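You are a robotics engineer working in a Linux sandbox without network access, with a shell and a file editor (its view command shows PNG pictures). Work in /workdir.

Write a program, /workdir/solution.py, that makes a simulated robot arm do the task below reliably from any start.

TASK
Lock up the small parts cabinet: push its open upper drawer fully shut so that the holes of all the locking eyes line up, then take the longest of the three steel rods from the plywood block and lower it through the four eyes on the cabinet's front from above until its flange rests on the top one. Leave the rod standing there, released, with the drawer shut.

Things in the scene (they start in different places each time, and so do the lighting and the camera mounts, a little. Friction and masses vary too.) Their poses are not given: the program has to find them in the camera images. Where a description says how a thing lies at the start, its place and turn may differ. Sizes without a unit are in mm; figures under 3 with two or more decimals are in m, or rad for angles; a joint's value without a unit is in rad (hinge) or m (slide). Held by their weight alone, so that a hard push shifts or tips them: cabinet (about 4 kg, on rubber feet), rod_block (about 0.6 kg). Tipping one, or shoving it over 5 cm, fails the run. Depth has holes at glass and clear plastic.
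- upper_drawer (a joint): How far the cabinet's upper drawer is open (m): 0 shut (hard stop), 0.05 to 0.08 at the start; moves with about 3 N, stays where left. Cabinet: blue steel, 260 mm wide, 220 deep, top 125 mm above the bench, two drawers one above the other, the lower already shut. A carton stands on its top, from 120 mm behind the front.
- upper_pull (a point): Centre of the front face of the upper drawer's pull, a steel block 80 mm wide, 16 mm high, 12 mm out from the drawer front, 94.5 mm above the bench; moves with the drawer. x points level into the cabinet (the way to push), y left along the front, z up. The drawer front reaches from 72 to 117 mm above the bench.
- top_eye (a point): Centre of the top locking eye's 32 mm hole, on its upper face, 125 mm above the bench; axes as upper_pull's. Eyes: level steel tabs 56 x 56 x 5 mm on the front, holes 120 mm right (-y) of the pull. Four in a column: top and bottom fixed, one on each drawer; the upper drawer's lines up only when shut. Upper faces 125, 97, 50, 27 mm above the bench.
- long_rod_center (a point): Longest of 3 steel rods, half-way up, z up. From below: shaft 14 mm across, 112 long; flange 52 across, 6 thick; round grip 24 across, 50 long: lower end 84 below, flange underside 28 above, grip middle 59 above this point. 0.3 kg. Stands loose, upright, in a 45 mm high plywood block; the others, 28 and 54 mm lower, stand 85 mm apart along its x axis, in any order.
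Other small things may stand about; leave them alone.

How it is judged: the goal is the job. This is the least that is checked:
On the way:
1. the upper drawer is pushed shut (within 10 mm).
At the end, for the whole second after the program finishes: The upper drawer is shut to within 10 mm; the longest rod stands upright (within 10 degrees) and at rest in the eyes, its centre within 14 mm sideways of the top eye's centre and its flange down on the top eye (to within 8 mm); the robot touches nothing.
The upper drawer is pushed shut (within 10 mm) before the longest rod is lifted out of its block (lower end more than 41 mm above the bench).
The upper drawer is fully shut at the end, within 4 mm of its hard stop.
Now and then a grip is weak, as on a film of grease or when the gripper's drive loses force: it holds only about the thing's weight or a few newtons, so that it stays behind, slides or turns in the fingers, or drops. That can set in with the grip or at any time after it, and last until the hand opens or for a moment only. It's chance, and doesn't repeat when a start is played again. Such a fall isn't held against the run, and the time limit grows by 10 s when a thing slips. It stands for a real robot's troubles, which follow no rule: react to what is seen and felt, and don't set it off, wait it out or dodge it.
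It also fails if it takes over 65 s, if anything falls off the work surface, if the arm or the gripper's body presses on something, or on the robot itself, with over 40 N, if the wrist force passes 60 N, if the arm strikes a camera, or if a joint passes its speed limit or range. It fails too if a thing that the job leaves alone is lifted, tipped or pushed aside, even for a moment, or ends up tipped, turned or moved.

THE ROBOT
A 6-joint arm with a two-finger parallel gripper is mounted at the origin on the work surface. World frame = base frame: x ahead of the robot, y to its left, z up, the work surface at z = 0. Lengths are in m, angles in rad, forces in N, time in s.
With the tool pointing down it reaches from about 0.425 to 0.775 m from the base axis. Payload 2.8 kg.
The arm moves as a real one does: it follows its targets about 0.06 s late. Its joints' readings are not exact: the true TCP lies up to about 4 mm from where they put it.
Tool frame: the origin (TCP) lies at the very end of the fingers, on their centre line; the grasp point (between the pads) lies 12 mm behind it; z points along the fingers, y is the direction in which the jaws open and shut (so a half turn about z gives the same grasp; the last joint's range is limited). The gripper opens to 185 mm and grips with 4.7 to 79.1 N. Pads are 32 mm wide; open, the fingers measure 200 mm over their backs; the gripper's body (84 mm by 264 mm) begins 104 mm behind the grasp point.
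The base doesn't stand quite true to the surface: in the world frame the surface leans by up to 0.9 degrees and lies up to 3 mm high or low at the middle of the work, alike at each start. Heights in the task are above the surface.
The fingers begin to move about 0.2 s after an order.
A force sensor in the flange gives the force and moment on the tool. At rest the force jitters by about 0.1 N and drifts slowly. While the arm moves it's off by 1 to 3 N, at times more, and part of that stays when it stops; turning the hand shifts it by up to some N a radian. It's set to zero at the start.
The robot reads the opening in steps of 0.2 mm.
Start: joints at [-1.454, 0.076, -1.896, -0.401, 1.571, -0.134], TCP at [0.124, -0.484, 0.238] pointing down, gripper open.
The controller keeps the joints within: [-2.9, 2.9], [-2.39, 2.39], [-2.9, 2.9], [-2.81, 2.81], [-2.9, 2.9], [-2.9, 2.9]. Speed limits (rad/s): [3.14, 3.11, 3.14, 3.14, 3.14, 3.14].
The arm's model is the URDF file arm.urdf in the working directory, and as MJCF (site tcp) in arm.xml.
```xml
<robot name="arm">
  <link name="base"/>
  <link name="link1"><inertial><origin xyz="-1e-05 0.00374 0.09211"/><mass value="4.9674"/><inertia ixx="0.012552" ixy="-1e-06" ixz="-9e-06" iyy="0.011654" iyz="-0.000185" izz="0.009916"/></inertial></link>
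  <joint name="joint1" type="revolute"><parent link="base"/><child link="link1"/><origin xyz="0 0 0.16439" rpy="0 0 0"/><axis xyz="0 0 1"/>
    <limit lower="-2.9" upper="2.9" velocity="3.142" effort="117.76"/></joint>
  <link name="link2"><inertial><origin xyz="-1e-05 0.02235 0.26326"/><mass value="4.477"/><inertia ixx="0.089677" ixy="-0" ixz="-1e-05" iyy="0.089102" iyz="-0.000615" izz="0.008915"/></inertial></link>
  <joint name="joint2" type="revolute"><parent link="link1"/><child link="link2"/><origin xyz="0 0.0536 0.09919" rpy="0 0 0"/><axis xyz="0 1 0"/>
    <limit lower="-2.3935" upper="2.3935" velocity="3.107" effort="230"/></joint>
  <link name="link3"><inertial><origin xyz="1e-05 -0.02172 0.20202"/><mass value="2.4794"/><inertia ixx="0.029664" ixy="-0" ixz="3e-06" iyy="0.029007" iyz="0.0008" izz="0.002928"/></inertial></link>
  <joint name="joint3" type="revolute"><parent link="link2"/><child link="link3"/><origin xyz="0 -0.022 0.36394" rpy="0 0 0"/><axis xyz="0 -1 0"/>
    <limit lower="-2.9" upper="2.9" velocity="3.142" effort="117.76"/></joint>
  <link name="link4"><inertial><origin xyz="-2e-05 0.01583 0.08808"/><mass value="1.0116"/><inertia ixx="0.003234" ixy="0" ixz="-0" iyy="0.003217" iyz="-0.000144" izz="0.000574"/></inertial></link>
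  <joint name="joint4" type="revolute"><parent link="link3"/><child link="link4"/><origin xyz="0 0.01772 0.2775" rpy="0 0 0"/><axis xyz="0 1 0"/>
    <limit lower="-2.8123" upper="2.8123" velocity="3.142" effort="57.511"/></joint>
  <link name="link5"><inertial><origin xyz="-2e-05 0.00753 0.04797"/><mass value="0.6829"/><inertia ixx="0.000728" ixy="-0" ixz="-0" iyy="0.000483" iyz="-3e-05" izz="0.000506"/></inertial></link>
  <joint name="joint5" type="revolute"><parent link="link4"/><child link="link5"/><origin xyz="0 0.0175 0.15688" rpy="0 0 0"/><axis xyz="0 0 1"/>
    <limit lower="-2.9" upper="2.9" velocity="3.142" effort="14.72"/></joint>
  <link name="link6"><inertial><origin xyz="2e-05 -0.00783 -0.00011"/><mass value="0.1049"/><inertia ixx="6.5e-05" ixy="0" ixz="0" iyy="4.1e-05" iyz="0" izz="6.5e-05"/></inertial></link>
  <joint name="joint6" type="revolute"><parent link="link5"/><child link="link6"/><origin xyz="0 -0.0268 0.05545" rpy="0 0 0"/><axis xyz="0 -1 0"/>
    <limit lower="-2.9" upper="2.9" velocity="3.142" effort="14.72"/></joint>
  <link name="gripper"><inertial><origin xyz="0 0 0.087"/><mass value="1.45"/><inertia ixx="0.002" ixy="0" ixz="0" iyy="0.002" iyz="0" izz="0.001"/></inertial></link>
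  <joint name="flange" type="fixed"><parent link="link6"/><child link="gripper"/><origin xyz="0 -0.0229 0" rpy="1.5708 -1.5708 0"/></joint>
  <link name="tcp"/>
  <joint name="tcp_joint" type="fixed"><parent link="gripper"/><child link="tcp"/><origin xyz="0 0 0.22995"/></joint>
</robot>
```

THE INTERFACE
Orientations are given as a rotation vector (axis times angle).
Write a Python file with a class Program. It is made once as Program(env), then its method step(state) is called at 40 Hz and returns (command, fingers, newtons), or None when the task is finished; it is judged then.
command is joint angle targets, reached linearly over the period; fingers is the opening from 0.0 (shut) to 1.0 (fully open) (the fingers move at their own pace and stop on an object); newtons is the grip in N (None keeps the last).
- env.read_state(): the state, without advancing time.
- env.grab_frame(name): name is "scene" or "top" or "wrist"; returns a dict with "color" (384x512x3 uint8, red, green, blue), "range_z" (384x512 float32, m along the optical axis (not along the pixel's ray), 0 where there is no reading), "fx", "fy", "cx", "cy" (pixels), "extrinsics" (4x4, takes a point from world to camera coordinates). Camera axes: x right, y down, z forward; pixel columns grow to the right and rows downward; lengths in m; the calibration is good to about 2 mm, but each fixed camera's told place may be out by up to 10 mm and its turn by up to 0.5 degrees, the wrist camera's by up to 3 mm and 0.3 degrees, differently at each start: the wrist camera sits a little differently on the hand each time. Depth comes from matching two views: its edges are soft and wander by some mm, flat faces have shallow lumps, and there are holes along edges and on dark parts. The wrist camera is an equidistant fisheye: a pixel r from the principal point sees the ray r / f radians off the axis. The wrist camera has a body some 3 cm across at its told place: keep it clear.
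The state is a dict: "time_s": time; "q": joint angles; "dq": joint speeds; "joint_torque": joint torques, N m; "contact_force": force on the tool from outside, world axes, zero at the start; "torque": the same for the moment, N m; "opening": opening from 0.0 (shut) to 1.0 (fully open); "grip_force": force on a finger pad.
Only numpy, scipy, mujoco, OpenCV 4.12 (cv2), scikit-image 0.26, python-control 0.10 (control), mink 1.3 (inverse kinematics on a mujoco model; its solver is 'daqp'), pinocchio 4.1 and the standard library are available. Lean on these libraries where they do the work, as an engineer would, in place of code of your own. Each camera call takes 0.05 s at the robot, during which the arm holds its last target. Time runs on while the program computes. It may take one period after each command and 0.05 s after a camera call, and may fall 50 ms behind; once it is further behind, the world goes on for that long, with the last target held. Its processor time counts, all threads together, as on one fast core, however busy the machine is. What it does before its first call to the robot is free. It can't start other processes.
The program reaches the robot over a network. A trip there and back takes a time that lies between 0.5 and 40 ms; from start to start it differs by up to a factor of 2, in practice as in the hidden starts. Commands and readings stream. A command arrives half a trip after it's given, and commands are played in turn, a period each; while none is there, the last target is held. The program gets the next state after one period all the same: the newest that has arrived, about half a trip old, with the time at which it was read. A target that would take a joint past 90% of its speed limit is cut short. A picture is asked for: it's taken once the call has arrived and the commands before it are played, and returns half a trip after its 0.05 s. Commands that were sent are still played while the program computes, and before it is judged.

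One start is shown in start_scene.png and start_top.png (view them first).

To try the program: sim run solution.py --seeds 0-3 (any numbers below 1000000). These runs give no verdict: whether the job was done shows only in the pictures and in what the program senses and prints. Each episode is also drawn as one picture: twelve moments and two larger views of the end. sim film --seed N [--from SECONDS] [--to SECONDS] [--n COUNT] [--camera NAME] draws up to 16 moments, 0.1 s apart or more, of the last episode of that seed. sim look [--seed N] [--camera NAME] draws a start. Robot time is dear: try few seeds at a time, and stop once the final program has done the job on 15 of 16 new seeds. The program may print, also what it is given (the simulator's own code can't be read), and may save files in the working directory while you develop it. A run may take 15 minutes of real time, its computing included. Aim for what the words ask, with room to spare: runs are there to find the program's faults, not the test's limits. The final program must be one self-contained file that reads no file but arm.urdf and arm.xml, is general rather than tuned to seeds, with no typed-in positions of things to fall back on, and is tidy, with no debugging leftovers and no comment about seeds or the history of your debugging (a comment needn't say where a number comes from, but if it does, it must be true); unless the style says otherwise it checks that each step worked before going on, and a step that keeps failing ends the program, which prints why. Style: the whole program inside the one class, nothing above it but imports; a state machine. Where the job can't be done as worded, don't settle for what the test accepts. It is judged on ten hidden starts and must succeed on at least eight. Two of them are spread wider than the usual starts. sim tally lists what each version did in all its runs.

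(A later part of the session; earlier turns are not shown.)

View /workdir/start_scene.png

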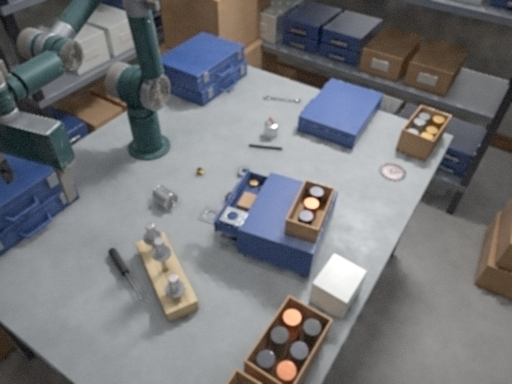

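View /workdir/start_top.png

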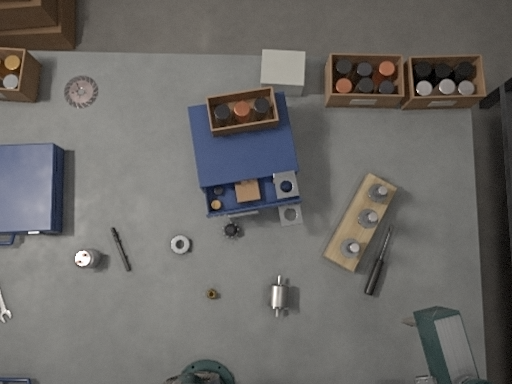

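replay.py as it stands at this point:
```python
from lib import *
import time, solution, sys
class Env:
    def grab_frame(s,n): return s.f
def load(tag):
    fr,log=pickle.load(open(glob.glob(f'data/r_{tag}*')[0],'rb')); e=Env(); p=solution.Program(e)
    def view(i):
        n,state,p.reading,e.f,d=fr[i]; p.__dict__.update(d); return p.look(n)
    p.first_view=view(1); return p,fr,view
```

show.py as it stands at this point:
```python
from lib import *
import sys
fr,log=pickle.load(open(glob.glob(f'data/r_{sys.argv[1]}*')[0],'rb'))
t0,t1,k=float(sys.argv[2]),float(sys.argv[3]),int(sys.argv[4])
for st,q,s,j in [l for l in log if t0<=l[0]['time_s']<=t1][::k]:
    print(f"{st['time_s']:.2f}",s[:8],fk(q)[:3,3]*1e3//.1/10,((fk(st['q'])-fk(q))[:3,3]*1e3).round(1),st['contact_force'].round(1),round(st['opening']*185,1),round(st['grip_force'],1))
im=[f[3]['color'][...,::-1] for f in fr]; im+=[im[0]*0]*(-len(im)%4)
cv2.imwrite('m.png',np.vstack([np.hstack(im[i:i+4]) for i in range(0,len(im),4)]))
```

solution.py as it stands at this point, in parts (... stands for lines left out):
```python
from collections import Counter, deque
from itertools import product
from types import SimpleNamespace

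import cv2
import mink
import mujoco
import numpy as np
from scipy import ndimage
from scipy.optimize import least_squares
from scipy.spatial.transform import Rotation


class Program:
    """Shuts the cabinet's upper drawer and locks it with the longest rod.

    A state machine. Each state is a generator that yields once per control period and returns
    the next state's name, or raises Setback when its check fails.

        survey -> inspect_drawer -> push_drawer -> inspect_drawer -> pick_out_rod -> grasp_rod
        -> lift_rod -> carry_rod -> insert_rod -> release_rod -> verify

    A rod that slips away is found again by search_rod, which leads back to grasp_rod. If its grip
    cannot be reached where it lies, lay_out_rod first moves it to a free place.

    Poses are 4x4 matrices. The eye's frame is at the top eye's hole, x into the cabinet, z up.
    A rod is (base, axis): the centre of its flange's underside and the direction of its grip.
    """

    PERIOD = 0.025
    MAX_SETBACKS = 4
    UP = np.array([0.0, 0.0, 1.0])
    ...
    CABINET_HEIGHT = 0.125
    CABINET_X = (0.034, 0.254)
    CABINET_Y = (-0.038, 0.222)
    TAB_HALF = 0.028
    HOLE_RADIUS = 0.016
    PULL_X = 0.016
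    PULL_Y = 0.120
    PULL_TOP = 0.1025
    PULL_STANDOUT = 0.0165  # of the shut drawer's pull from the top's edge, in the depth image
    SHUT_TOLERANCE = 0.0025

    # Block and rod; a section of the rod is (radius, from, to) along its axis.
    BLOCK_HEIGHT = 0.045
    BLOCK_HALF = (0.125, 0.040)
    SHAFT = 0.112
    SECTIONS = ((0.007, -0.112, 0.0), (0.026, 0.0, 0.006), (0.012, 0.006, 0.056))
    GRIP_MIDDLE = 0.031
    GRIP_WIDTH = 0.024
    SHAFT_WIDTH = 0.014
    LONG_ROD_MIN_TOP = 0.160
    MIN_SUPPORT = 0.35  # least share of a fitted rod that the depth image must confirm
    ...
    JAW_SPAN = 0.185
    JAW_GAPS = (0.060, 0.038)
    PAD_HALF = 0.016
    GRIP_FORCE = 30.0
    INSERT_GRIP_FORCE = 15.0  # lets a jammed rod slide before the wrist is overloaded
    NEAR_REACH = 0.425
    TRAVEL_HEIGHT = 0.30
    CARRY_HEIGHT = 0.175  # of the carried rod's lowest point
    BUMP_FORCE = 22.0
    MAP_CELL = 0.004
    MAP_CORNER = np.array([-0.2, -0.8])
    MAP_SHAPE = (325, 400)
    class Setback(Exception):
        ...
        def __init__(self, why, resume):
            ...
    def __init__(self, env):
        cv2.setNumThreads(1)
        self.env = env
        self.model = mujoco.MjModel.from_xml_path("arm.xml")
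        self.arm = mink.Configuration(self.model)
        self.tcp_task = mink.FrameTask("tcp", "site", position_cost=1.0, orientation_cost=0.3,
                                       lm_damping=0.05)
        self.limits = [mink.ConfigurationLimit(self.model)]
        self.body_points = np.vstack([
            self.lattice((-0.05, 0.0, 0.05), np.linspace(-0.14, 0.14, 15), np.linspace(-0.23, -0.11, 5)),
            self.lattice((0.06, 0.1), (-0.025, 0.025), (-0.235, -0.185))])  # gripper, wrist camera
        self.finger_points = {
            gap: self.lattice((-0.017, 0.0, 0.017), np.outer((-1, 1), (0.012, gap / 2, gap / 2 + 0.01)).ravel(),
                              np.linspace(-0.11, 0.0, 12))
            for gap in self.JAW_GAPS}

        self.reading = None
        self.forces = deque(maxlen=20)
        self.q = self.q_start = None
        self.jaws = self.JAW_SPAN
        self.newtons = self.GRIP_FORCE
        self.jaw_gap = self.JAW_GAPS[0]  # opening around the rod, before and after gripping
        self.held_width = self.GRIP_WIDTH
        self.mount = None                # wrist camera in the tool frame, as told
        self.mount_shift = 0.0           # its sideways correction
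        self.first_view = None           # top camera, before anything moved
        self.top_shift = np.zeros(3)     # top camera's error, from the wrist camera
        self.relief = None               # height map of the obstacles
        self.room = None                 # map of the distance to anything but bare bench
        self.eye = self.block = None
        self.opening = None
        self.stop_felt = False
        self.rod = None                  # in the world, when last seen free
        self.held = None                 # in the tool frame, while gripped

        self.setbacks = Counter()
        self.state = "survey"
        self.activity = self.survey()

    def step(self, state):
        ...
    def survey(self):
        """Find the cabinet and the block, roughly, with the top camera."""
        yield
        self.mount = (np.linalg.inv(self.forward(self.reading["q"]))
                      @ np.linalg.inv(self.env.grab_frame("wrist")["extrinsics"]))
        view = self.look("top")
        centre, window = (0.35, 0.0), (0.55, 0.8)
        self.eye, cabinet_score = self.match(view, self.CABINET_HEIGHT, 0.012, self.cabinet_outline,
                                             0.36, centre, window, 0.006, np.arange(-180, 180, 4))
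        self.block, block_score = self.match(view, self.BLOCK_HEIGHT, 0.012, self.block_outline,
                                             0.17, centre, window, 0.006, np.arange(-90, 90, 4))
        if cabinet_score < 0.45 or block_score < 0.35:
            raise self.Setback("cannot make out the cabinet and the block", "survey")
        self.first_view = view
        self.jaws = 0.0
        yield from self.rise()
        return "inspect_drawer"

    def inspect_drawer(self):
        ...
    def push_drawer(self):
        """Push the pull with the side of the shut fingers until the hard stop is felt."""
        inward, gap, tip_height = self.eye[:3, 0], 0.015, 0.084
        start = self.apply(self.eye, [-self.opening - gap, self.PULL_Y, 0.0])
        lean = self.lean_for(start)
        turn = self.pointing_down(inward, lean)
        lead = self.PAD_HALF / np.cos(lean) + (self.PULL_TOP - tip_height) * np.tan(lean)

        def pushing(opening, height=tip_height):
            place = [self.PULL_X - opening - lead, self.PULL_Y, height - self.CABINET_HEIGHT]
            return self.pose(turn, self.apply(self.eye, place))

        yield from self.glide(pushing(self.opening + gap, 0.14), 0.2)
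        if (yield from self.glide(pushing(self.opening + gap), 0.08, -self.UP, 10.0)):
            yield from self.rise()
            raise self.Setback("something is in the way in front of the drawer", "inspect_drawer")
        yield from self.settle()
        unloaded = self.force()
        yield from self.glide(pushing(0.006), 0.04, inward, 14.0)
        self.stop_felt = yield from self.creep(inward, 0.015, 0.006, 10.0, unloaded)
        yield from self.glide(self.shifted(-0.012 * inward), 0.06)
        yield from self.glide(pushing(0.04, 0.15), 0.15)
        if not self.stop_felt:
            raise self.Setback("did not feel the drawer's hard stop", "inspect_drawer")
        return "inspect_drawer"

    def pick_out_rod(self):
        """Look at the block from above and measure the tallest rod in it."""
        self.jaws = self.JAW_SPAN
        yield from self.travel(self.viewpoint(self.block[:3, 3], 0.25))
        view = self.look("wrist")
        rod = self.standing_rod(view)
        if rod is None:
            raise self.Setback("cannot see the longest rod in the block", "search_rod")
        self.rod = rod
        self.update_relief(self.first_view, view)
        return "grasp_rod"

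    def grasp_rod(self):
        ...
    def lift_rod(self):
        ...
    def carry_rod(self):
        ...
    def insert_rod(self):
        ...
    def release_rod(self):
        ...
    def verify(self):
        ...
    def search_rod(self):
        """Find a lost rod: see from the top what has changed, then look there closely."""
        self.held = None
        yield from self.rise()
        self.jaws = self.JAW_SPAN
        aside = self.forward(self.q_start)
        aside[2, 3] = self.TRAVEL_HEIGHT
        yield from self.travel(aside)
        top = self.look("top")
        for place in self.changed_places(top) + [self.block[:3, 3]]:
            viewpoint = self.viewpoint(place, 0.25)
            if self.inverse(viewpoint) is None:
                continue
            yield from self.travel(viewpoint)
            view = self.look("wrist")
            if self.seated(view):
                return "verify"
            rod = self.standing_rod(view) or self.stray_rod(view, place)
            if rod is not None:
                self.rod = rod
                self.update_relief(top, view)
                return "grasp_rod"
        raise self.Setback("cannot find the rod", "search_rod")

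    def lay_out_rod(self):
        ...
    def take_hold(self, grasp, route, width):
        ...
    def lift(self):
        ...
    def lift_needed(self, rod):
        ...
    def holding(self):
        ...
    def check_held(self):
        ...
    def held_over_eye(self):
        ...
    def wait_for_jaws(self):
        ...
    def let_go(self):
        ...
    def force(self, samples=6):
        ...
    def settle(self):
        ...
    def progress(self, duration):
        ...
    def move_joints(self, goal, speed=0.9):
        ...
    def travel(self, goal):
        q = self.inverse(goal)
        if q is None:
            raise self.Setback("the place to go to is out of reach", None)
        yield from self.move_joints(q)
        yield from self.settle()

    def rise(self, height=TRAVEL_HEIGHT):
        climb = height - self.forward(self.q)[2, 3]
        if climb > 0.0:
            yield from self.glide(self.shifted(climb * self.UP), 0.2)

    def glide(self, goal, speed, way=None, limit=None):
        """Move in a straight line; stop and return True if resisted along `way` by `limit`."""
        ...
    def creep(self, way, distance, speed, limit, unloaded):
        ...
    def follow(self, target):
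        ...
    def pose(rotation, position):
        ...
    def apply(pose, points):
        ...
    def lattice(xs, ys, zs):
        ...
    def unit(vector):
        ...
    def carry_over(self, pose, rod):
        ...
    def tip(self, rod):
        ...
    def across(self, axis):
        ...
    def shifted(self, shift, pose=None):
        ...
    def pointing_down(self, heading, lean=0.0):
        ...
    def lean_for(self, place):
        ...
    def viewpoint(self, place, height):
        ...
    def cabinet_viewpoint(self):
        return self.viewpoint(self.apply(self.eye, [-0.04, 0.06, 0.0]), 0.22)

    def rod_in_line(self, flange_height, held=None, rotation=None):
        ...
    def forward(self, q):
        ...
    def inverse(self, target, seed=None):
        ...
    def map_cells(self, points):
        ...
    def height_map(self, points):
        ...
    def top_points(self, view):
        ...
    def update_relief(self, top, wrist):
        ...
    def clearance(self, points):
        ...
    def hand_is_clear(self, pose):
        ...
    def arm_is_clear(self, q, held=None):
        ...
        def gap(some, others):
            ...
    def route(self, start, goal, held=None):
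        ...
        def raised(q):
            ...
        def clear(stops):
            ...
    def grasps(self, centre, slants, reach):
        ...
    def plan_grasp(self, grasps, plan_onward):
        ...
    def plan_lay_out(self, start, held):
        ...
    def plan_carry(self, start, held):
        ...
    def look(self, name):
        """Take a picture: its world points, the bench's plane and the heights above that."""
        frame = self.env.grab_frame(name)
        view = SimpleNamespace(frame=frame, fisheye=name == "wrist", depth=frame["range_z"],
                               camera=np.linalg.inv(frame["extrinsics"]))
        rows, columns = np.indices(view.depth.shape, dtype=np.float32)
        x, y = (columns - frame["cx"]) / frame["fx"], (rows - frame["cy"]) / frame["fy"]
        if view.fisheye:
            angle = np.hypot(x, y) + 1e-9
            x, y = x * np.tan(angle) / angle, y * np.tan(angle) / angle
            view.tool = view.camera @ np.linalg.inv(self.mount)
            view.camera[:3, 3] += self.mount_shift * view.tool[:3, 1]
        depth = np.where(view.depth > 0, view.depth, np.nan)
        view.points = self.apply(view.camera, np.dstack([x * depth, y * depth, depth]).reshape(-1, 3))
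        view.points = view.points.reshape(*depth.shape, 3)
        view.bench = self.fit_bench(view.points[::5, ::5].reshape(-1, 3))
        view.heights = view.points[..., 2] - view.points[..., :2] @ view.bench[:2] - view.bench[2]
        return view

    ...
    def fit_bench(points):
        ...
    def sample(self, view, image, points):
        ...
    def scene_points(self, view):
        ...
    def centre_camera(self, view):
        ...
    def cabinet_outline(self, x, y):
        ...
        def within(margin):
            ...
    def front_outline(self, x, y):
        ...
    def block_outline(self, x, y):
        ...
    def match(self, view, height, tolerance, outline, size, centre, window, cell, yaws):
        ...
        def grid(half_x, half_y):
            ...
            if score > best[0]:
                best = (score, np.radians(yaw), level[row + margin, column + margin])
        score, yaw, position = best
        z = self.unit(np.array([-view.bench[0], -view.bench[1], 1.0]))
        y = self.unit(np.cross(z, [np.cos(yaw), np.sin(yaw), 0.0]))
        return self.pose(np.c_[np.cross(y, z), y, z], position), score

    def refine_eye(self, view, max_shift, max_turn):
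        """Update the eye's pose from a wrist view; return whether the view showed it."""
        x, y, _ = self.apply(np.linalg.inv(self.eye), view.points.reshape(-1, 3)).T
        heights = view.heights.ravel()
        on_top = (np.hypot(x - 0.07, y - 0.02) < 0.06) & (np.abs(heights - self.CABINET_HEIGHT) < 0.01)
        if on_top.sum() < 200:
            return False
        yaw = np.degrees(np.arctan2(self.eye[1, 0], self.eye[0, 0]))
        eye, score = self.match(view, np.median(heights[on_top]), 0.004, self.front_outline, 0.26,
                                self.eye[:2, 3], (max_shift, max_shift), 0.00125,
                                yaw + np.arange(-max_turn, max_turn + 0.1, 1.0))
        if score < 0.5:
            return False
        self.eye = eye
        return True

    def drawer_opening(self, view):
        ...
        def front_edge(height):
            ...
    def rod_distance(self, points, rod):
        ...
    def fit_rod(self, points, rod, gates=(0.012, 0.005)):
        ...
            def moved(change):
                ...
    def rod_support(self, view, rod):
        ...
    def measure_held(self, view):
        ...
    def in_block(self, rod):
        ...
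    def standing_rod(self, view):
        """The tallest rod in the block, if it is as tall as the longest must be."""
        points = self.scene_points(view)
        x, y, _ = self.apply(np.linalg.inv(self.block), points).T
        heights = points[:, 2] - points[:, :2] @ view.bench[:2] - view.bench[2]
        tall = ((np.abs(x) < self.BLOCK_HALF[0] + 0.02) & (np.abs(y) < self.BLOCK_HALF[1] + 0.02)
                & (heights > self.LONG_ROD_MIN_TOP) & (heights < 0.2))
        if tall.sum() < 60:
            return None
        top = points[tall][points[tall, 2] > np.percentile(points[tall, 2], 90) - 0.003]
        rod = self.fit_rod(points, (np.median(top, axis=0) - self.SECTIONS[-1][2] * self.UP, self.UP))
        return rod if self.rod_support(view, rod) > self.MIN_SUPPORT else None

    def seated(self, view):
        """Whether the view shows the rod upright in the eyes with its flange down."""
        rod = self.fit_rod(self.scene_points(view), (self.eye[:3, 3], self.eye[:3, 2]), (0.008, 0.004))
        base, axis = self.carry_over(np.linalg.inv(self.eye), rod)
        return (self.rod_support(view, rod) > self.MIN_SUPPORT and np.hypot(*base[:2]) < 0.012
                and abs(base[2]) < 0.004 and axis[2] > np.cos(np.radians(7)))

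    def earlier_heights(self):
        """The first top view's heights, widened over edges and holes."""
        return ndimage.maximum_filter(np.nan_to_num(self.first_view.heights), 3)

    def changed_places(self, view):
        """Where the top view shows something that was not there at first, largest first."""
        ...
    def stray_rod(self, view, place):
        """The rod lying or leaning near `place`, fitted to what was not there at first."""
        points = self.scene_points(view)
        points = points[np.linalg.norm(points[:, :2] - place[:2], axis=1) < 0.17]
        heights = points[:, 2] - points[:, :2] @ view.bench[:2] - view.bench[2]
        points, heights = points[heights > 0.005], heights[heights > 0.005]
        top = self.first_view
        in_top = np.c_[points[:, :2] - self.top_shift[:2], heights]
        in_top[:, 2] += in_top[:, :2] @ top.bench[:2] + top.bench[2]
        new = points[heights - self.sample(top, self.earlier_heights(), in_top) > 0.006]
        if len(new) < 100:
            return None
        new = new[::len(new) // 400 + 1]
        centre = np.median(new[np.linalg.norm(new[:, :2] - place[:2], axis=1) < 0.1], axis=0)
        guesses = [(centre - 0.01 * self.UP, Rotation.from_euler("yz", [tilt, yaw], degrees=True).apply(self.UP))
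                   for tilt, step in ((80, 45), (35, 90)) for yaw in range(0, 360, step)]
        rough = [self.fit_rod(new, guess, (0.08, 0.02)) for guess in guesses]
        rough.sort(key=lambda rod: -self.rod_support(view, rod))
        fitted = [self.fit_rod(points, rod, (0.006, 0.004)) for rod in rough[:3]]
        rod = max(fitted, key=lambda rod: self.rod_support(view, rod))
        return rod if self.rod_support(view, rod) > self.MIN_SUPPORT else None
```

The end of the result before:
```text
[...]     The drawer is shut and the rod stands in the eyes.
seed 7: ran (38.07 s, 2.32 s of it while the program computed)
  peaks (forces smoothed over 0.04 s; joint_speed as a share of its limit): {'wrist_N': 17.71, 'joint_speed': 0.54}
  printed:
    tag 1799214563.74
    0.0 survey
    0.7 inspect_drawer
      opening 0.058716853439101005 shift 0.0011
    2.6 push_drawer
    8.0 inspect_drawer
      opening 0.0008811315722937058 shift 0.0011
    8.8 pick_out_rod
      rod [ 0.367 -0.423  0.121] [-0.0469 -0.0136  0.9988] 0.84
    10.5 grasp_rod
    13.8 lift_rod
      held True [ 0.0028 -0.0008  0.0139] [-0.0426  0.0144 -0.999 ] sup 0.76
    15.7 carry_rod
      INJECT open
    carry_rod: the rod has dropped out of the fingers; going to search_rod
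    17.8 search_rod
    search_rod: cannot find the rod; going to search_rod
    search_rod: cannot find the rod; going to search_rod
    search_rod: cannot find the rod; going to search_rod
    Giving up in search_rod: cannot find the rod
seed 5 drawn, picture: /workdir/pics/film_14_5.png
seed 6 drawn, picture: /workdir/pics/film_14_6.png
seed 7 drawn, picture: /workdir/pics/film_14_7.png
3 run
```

```bash
cd /workdir; cat > t5.py <<'E'
from replay import *
rows=[]
for tag in sys.argv[1:]:
    p,fr,view=load(tag); i=[k for k,f in enumerate(fr) if f[0]=='top'][1]
    print(p.changed_places(view(i)))
    rows.append(np.hstack([fr[k][3]['color'][...,::-1] for k in (i,i+1)]+[hm(view(i+1).heights)]+[fr[i+2][3]['color'][...,::-1]]))
cv2.imwrite('m.png',np.vstack(rows))
E
python t5.py 1799214482.18 1799214563.74; python show.py 1799214563.23 6 7.5 2; cp m.png m2.png;python t5.py 1799214482.18 1799214563.74
```

View /workdir/m.png

View /workdir/pics/film_14_6.png

```text
[array([ 0.4689, -0.1313,  0.023 ])]
[array([ 0.5038, -0.2897,  0.0293])]
6.01 push_dra [538.9 263.6  78.2] [-0.9  0.1 -0.1] [-3.9 -0.  -0. ] 0.5 1.3
6.06 push_dra [539.  263.5  78.2] [-0.4  0.  -0.1] [-3.4 -0.2 -0.2] 0.5 1.2
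6.11 push_dra [539.  263.5  78.2] [-0.1  0.  -0.1] [-3.9 -0.6 -0.3] 0.5 1.2
6.16 push_dra [539.2 263.5  78.2] [-0.2  0.  -0.1] [-3.9 -0.5 -0.2] 0.5 1.2
6.21 push_dra [539.5 263.5  78.2] [-0.5  0.  -0.1] [-3.8 -0.6 -0.4] 0.5 1.2
6.26 push_dra [539.8 263.5  78.2] [-0.8  0.1 -0.1] [-4.1 -0.8 -0.5] 0.5 1.3
6.31 push_dra [540.1 263.5  78.2] [-1.   0.1 -0.1] [-4.4 -1.5 -0.2] 0.5 1.3
6.36 push_dra [540.4 263.4  78.2] [-0.9  0.1 -0.1] [-4.1 -0.9 -0.3] 0.5 1.3
6.41 push_dra [540.7 263.4  78.2] [-0.8  0.1 -0.1] [-4.1 -0.8 -0.5] 0.5 1.3
6.46 push_dra [541.  263.4  78.2] [-0.7  0.1 -0.1] [-3.9 -0.4 -0.6] 0.5 1.3
6.51 push_dra [541.3 263.3  78.2] [-0.7  0.1 -0.1] [-3.7 -0.7 -0.5] 0.5 1.3
6.56 push_dra [541.6 263.3  78.2] [-0.7  0.1 -0.1] [-4.2 -1.2 -0.3] 0.5 1.3
6.61 push_dra [541.9 263.3  78.2] [-0.7  0.1 -0. ] [-4.1 -1.  -0.9] 0.5 1.3
6.66 push_dra [542.2 263.3  78.2] [-0.7  0.1 -0.1] [-3.6 -1.3 -0.4] 0.5 1.3
6.71 push_dra [542.5 263.2  78.2] [-0.7  0.1 -0.1] [-3.7 -1.4 -0.4] 0.5 1.3
6.76 push_dra [542.8 263.2  78.2] [-0.7  0.1 -0.1] [-4.  -1.8 -0.5] 0.5 1.3
6.81 push_dra [543.1 263.2  78.2] [-0.7  0.1 -0. ] [-4.  -1.5 -0.2] 0.5 1.3
6.86 push_dra [543.4 263.2  78.2] [-0.7  0.1 -0. ] [-4.1 -1.3 -0.7] 0.5 1.3
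6.91 push_dra [543.7 263.1  78.2] [-0.7  0.1 -0.1] [-6.7 -1.8  0.8] 0.5 2.6
6.96 push_dra [544.  263.1  78.2] [-1.   0.1 -0.1] [-11.8  -2.8   5.7] 0.5 5.0
7.01 push_dra [542.7 263.2  78.2] [ 0.3  0.  -0.2] [-14.9  -3.7   7.7] 0.5 6.4
7.06 push_dra [538.  263.6  78.2] [ 5.1 -0.4 -0.2] [-16.6  -4.4   8.8] 0.5 7.3
7.11 push_dra [533.3 264.   78.2] [ 9.7 -0.8 -0.2] [-10.1  -1.7   7.7] 0.5 4.5
7.16 push_dra [532.  264.2  78.2] [ 9.6 -1.6 -0.3] [-0.7 -3.3  0.6] 0.5 0.0
7.21 push_dra [531.8 264.2  78.8] [ 5.8 -2.2 -1.5] [-2.5 -2.8  0.6] 0.5 0.0
7.26 push_dra [530.5 264.3  82. ] [ 3.5 -2.8 -5.4] [-2.9 -4.1 -0.3] 0.5 0.0
7.31 push_dra [527.7 264.7  89. ] [  4.9  -3.1 -12. ] [-2.5 -3.6 -2.4] 0.5 0.0
7.36 push_dra [523.6 265.1  99.2] [  8.7  -3.  -19.2] [-0.1 -2.6 -1. ] 0.5 0.0
7.41 push_dra [518.7 265.7 111.2] [ 11.   -3.2 -25.8] [-0.6 -3.9 -2. ] 0.5 0.0
7.46 push_dra [513.8 266.3 123.3] [ 11.7  -3.3 -28.8] [-0.2 -4.  -2.2] 0.5 0.0
[array([ 0.4689, -0.1313,  0.023 ])]
[array([ 0.5038, -0.2897,  0.0293])]
```

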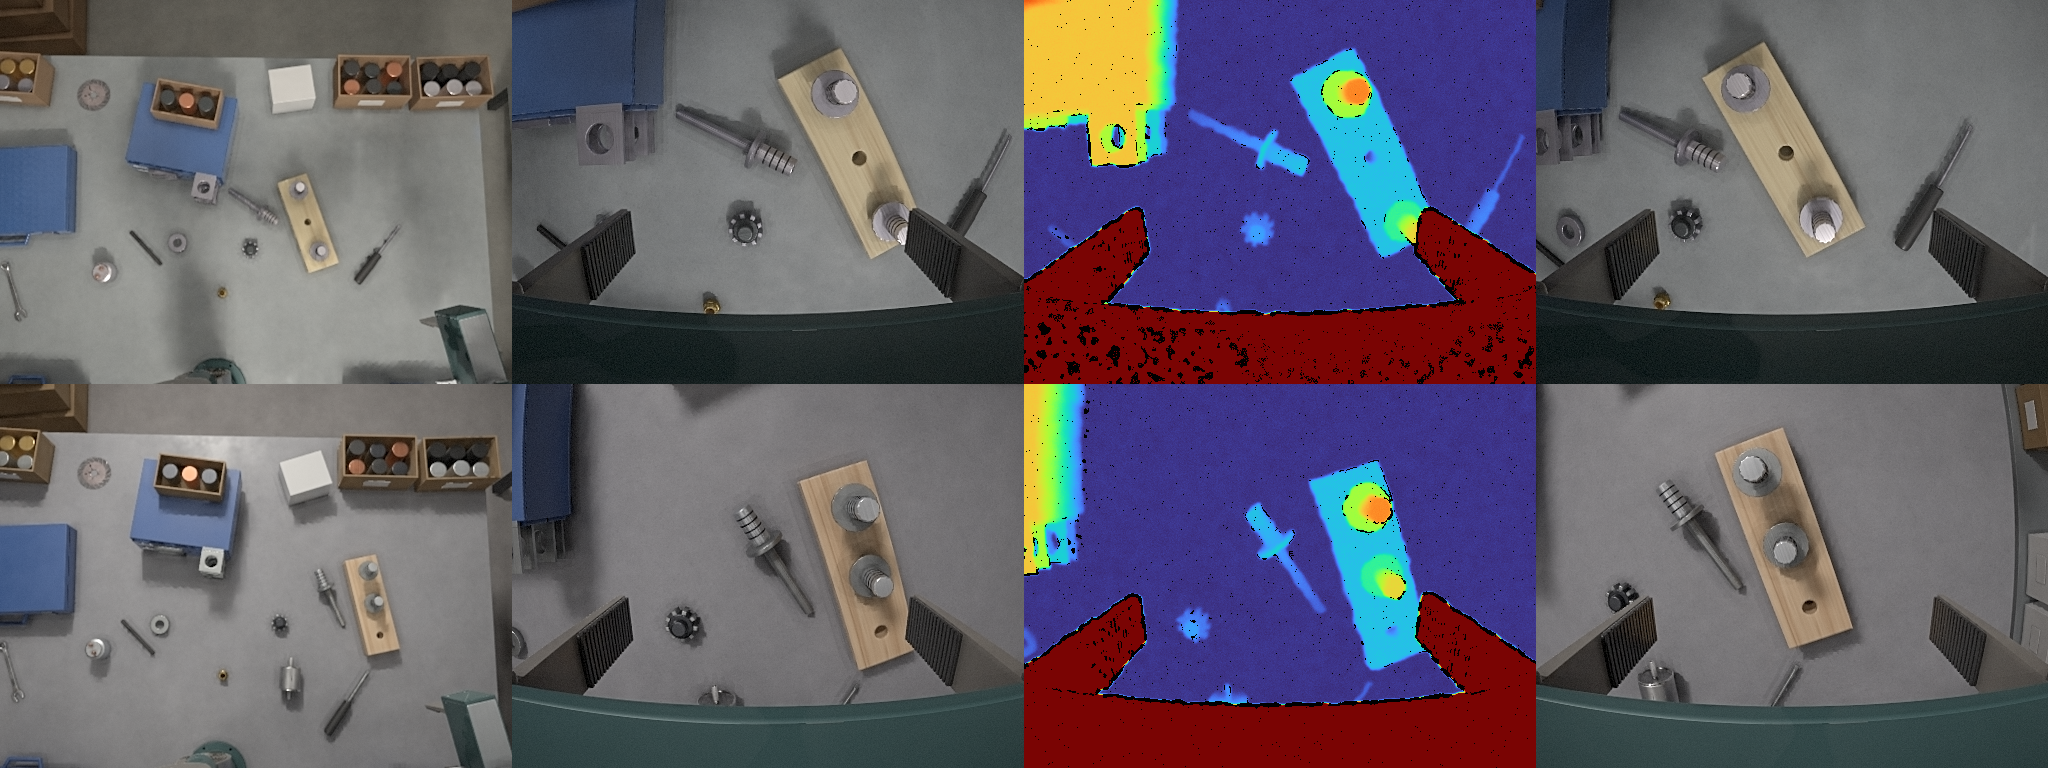

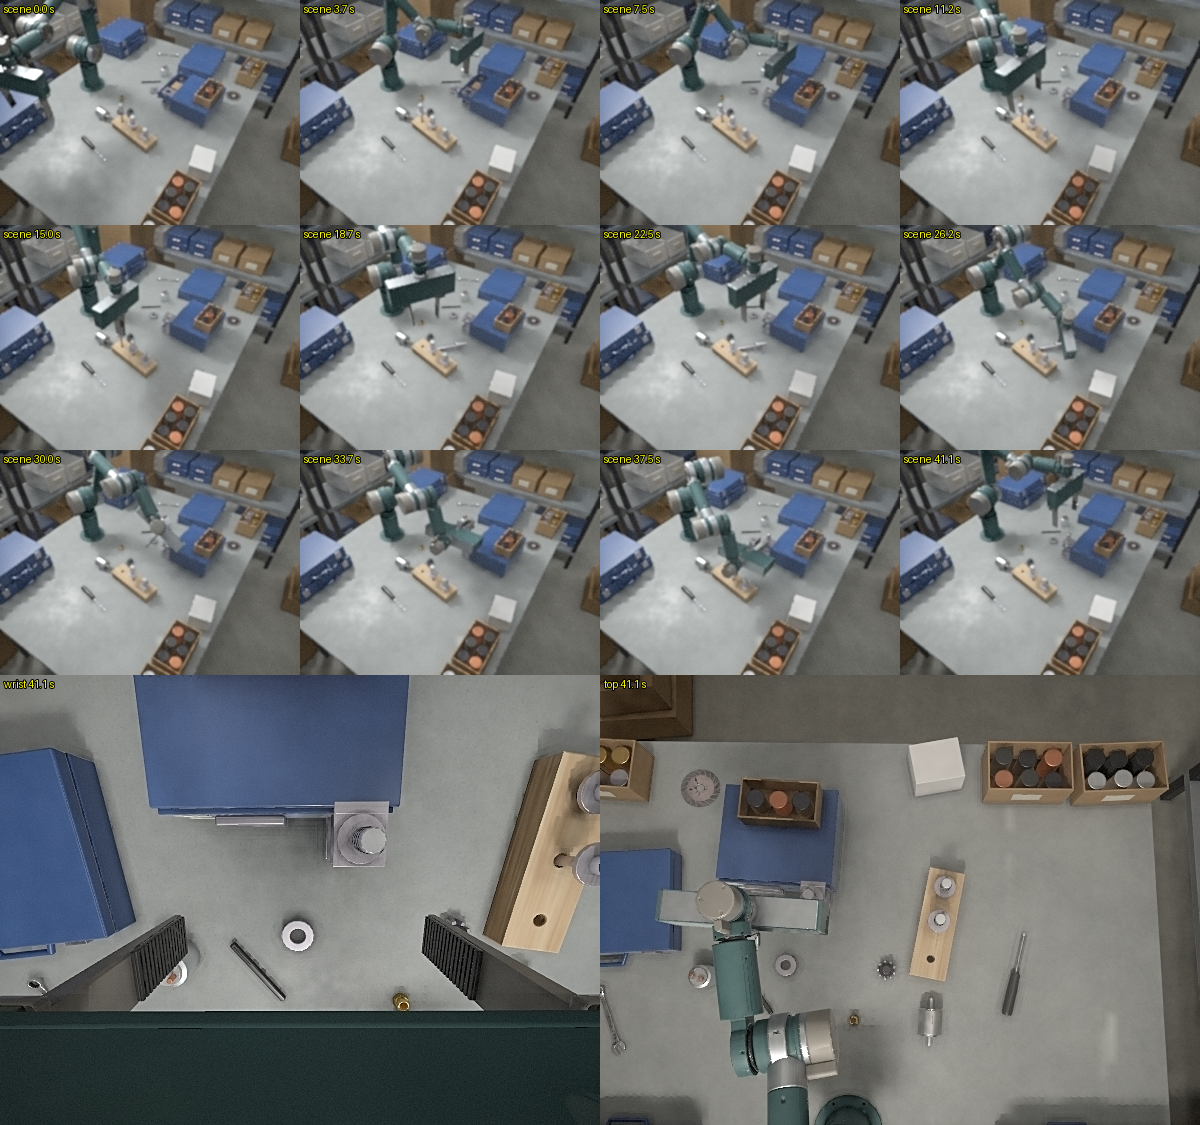

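```bash
cd /workdir; cat > t6.py <<'E'
from replay import *
ims=[]
for tag in ('1799214482.18','1799214563.74'):
    p,fr,view=load(tag); i=[k for k,f in enumerate(fr) if f[0]=='top'][1]
    pl=p.changed_places(view(i)); v=view(i+1); of=p.fit_rod; got=[]
    def ff(pts,rod,g):
        r=of(pts,rod,g); got.append(pts); print(g,r[0],r[1],round(p.rod_support(v,r),2)); return r
    p.fit_rod=ff; p.stray_rod(v,pl[0]); im=v.frame['color'].copy(); u,w=proj(v.frame,got[0]); im[w.astype(int),u.astype(int)]=(0,0,255); ims.append(im)
cv2.imwrite('m.png',cv2.resize(np.hstack(ims),None,fx=1.8,fy=1.8))
for f in sorted(glob.glob('data/r_*')):
    p,fr,view=load(f[7:-4]); o=[]
    for k,x in enumerate(fr):
        if x[1] in('inspect_drawer','verify'):
            v=view(k); p.refine_eye(v,.035,6); o.append(round(p.drawer_opening(v)*1e3,1))
    print(np.array(o))
E
export OMP_NUM_THREADS=1 OPENBLAS_NUM_THREADS=1; python t6.py
```

View /workdir/m.png

```text
(0.08, 0.02) [ 0.4757 -0.147   0.043 ] [ 0.9041 -0.4033  0.1412] -0.93
(0.08, 0.02) [ 0.474  -0.1168  0.0365] [ 0.4562  0.8847 -0.096 ] -0.9
(0.08, 0.02) [ 0.4703 -0.1246  0.0373] [ 0.4143  0.9051 -0.096 ] -0.89
(0.08, 0.02) [ 0.493  -0.1648  0.061 ] [-0.5343  0.6399 -0.5523] -0.73
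(0.08, 0.02) [ 0.4689 -0.1341  0.0329] [-0.6229  0.5855 -0.5188] -0.48
(0.08, 0.02) [ 0.4673 -0.1424  0.0397] [-0.3865 -0.9005  0.1995] -0.86
(0.08, 0.02) [ 0.4672 -0.1426  0.0396] [-0.3878 -0.9002  0.1983] -0.86
(0.08, 0.02) [ 0.5013 -0.1628  0.0618] [ 0.4289 -0.7728  0.4678] -0.72
(0.08, 0.02) [ 0.4628 -0.1286  0.0302] [ 0.7696 -0.5433  0.3355] -0.56
(0.08, 0.02) [ 0.4683 -0.1421  0.0361] [0.1013 0.1033 0.9895] -0.85
(0.08, 0.02) [ 0.4703 -0.1431  0.0359] [-0.1686  0.221   0.9606] -0.84
(0.08, 0.02) [ 0.5018 -0.1627  0.0618] [ 0.4171 -0.7782  0.4694] -0.71
(0.006, 0.004) [ 0.4717 -0.134   0.0324] [-0.5866  0.5991 -0.545 ] -0.5
(0.006, 0.004) [ 0.461  -0.1284  0.0314] [ 0.6468 -0.3209  0.6919] -0.55
(0.006, 0.004) [ 0.5028 -0.165   0.0599] [ 0.3999 -0.7703  0.4968] -0.68
(0.08, 0.02) [ 0.497  -0.2932  0.044 ] [0.9262 0.322  0.1961] -0.98
(0.08, 0.02) [ 0.4978 -0.3058  0.0439] [ 0.5344  0.8177 -0.2139] -0.55
(0.08, 0.02) [ 0.498  -0.3056  0.0439] [ 0.532   0.819  -0.2148] -0.54
(0.08, 0.02) [ 0.4846 -0.3282  0.0441] [-0.9085  0.3704 -0.1934] -0.99
(0.08, 0.02) [ 0.4791 -0.333   0.0434] [-0.9155  0.3554 -0.1886] -0.95
(0.08, 0.02) [ 0.4751 -0.3405  0.0545] [-0.4943 -0.8549  0.1574] -0.62
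(0.08, 0.02) [ 0.4757 -0.3407  0.0546] [-0.4896 -0.8574  0.1587] -0.63
(0.08, 0.02) [ 0.4894 -0.3309  0.0427] [ 0.9061 -0.2423  0.3469] -0.83
(0.08, 0.02) [ 0.4873 -0.332   0.0426] [ 0.9033 -0.2442  0.3527] -0.78
(0.08, 0.02) [ 0.498  -0.3058  0.044 ] [ 0.5321  0.819  -0.2147] -0.55
(0.08, 0.02) [ 0.476  -0.344   0.0689] [-0.4489 -0.8382  0.3096] -0.74
(0.08, 0.02) [ 0.4899 -0.288   0.0296] [ 0.1496 -0.8662  0.4768] -0.23
(0.006, 0.004) [ 0.485  -0.2829  0.0373] [ 0.2163 -0.7235  0.6556] -0.46
(0.006, 0.004) [ 0.499  -0.3043  0.0437] [ 0.5335  0.8165 -0.2207] -0.55
(0.006, 0.004) [ 0.4987 -0.3047  0.0439] [ 0.5374  0.8138 -0.2212] -0.54
[60.8 60.  -0.1  0.3]
[53.3 53.3 -1.  -0.6]
[69.1 68.5 -0. ]
[68.1 68.7 -0.   0.6]
[69.2 69.3  0. ]
[51.5 51.3  2.1 -0.2]
[79.7 79.6  0.1  0.5]
[58.8 58.7  0.9]
```

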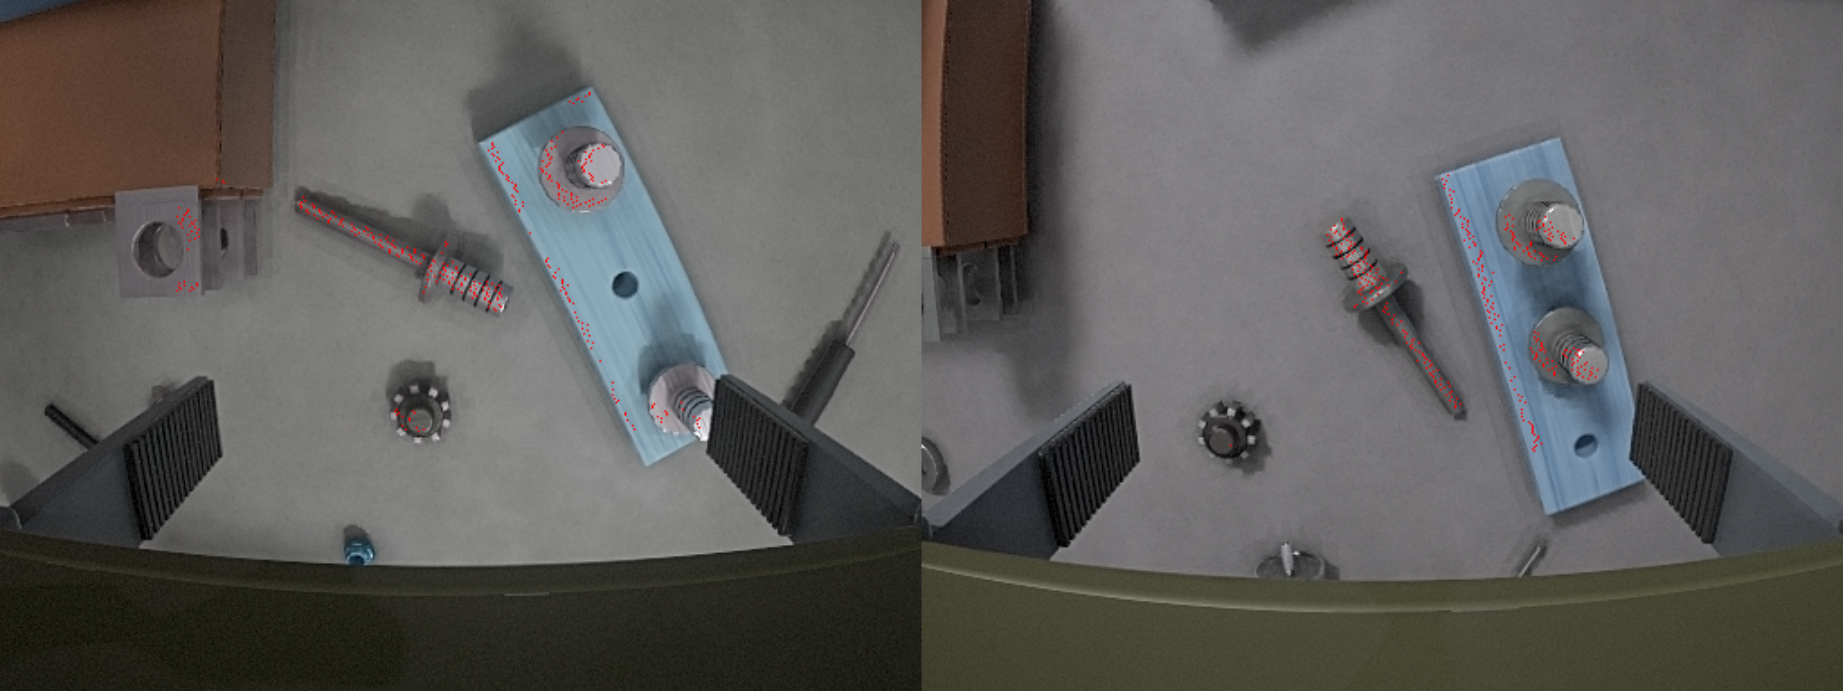

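```bash
cd /workdir; python - <<'E'
s=open('solution.py').read()
def rep(a,b):
    global s
    assert s.count(a)==1,(s.count(a),a); s=s.replace(a,b)
i=s.index("    def earlier_heights")
s=s[:i]+'''    def changed_patches(self, view):
        """Patches of points where the top view shows something new, largest first."""
        earlier = ndimage.maximum_filter(np.nan_to_num(self.first_view.heights), 3)
        points = np.dstack([view.points[..., :2], view.heights]) + self.top_shift
        radius = np.hypot(points[..., 0], points[..., 1])
        x, y, _ = np.moveaxis(self.apply(np.linalg.inv(self.eye), points), 2, 0)
        drawer_front = ((x > 0.0) & (x < 0.05) & (y > self.CABINET_Y[0]) & (y < self.CABINET_Y[1])
                        & (view.heights < self.CABINET_HEIGHT + 0.005))
        hand = np.linalg.norm(points - self.forward(self.q)[:3, 3], axis=2) < 0.2
        new = ((view.heights - earlier > 0.008) & (view.heights > 0.008) & (view.heights < 0.27)
               & (radius > 0.15) & (radius < 0.9) & ~drawer_front & ~hand)
        new = ndimage.binary_opening(new, np.ones((3, 3)))
        labels, _ = ndimage.label(ndimage.binary_dilation(new, iterations=4))
        sizes = np.bincount(labels[new], minlength=1)
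        return [points[new & (labels == label)] for label in np.argsort(-sizes)[:3] if sizes[label] >= 25]

    def stray_rod(self, view, patch):
        """The rod, lying or leaning in any way, that accounts for a changed patch."""
        points = self.scene_points(view)
        points = points[self.heights(view, points) > 0.005]
        distance, _ = KDTree(patch).query(points, distance_upper_bound=0.1)
        points, new = points[distance < 0.1], points[distance < 0.018]
        if len(new) < 100:
            return None
        new = new[::len(new) // 200 + 1]
        anchors = new[::4] - self.GRIP_WIDTH / 2 * self.UP
        offsets = (new - anchors[:, None]).reshape(-1, 3)
        guesses = []
        for tilt, step in ((180, 360), (105, 15), (80, 15), (55, 20), (30, 30), (0, 360)):
            for yaw in range(0, 360, step):
                axis = Rotation.from_euler("yz", [tilt, yaw], degrees=True).apply(self.UP)
                misfit = self.rod_distance(offsets, (-self.GRIP_MIDDLE * axis, axis))
                scores = np.exp(-(misfit / 0.006) ** 2).reshape(len(anchors), -1).sum(axis=1)
                guesses.append((scores.max(), (anchors[scores.argmax()] - self.GRIP_MIDDLE * axis, axis)))
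        guesses.sort(key=lambda guess: -guess[0])
        fitted = [self.fit_rod(points, self.fit_rod(new, rod, (0.015,)), (0.006, 0.004)) for _, rod in guesses[:10]]
        rod = max(fitted, key=lambda rod: self.rod_support(view, rod))
        return rod if self.rod_support(view, rod) > self.MIN_SUPPORT else None
'''
rep('''        for place in self.changed_places(top) + [self.block[:3, 3]]:
            viewpoint = self.viewpoint(place, 0.25)
''','''        for patch in self.changed_patches(top) + [self.block[None, :3, 3]]:
            viewpoint = self.viewpoint(patch.mean(axis=0), 0.27)
''')
rep("self.stray_rod(view, place)","self.stray_rod(view, patch)")
rep("from scipy.spatial.transform","from scipy.spatial import KDTree\nfrom scipy.spatial.transform")
rep("        view.heights = view.points[..., 2] - view.points[..., :2] @ view.bench[:2] - view.bench[2]\n        return view\n",
"        view.heights = self.heights(view, view.points)\n        return view\n\n    @staticmethod\n    def heights(view, points):\n        return points[..., 2] - points[..., :2] @ view.bench[:2] - view.bench[2]\n")
rep("heights = points[:, 2] - points[:, :2] @ view.bench[:2] - view.bench[2]","heights = self.heights(view, points)")
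rep("        self.first_view = view\n","""        self.eye, _ = self.match(view, self.CABINET_HEIGHT, 0.012, self.cabinet_outline, 0.36, self.eye[:2, 3],
                                 (0.016, 0.016), 0.002, self.eye_yaw() + np.arange(-4, 5))
        self.first_view = view
""")
rep("        yaw = np.degrees(np.arctan2(self.eye[1, 0], self.eye[0, 0]))\n","")
rep("yaw + np.arange(-max_turn","self.eye_yaw() + np.arange(-max_turn")
rep("    def refine_eye(","    def eye_yaw(self):\n        return np.degrees(np.arctan2(self.eye[1, 0], self.eye[0, 0]))\n\n    def refine_eye(")
rep("        return self.viewpoint(self.apply(self.eye, [-0.04, 0.06, 0.0]), 0.22)","""        \"\"\"Over the cabinet's front; a little aside after each setback, for a fresh view.\"\"\"
        aside = 0.012 * (self.setbacks.total() % 3)
        return self.viewpoint(self.apply(self.eye, [-0.04, 0.06 + aside, 0.0]), 0.22)""")
rep("SHUT_TOLERANCE = 0.0025","SHUT_TOLERANCE = 0.003")
rep("        self.jaws = self.JAW_SPAN\n        yield from self.rise(0.22)\n","        yield from self.rise()\n        self.jaws = self.JAW_SPAN\n")
rep("def rise(self, height=TRAVEL_HEIGHT):\n        climb = height -","def rise(self):\n        climb = self.TRAVEL_HEIGHT -")
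open('solution.py','w').write(s)
E
cat > t7.py <<'E'
from replay import *
for f in sorted(glob.glob('data/r_*')):
    p,fr,view=load(f[7:-4])
    for i,x in enumerate(fr):
        if x[0]=='top' and x[1]=='search_rod':
            pl=p.changed_patches(view(i)); v=view(i+1); t=time.process_time(); r=p.stray_rod(v,pl[0]) if pl else None
            print(f[7:-4],[len(a) for a in pl],r,r and round(p.rod_support(v,r),2),round(time.process_time()-t,2),end=' ')
            if r:
                p.rod=r; p.update_relief(view(i),view(i+1)); b,a=r
                g=p.plan_grasp(p.grasps(b+.031*a,(0,35,50,65,80),.017),p.plan_carry); print('grip' if g else 'shaft' if p.plan_grasp([g for al in (.024,.045,.07) for g in p.grasps(b-al*a,(90,),.014)],p.plan_lay_out) else 'NONE',round(time.process_time()-t,2))
E
export OMP_NUM_THREADS=1 OPENBLAS_NUM_THREADS=1; python t7.py
```

```text
1799214252.36 [391] (array([0.1376, 0.3357, 0.0219]), array([0.5293, 0.8336, 0.1581])) 0.72 0.31 NONE 0.51
1799214252.37 [503] (array([ 0.3865, -0.1075,  0.021 ]), array([-0.0935,  0.965 , -0.245 ])) 0.64 0.53 NONE 0.7
1799214252.37 [460] (array([ 0.3864, -0.1075,  0.0212]), array([-0.099 ,  0.9646, -0.2443])) 0.67 0.52 shaft 0.73
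1799214252.37 [473] (array([ 0.3861, -0.1071,  0.0212]), array([-0.0981,  0.9648, -0.2441])) 0.66 0.45 shaft 0.69
1799214252.37 [513] (array([ 0.3863, -0.1073,  0.0212]), array([-0.099 ,  0.9651, -0.2426])) 0.62 0.48 shaft 0.69
1799214252.45 [236] None None 0.58 1799214482.18 [317] (array([ 0.4725, -0.11  ,  0.0199]), array([-0.5412, -0.8228,  0.1732])) 0.79 0.47 NONE 0.66
1799214482.18 [338] (array([ 0.4727, -0.1096,  0.0198]), array([-0.5422, -0.8218,  0.1753])) 0.72 0.51 NONE 0.72
1799214482.18 [331] (array([ 0.4725, -0.1102,  0.0199]), array([-0.5424, -0.822 ,  0.1737])) 0.83 0.41 NONE 0.58
1799214482.18 [351] (array([ 0.4732, -0.1094,  0.0197]), array([-0.5468, -0.8189,  0.1743])) 0.74 0.48 NONE 0.67
1799214563.23 [378] (array([ 0.6375, -0.054 ,  0.0216]), array([-0.2708, -0.9464,  0.1761])) 0.82 0.42 NONE 0.61
1799214563.26 [347] (array([ 0.5317, -0.067 ,  0.0269]), array([0.7589, 0.6317, 0.1582])) 0.69 0.41 NONE 0.62
1799214563.74 [356] (array([ 0.4885, -0.2834,  0.0277]), array([0.8794, 0.4485, 0.1595])) 0.73 0.4 NONE 0.6
1799214563.74 [361] (array([ 0.4887, -0.2836,  0.0277]), array([0.8758, 0.4562, 0.1577])) 0.65 0.41 NONE 0.61
1799214563.74 [368] (array([ 0.4888, -0.2831,  0.0278]), array([0.8793, 0.4497, 0.1568])) 0.77 0.4 NONE 0.58
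1799214563.74 [316] (array([ 0.4927, -0.2808,  0.0287]), array([0.8781, 0.4514, 0.1585])) 0.76 0.4 NONE 0.59
```

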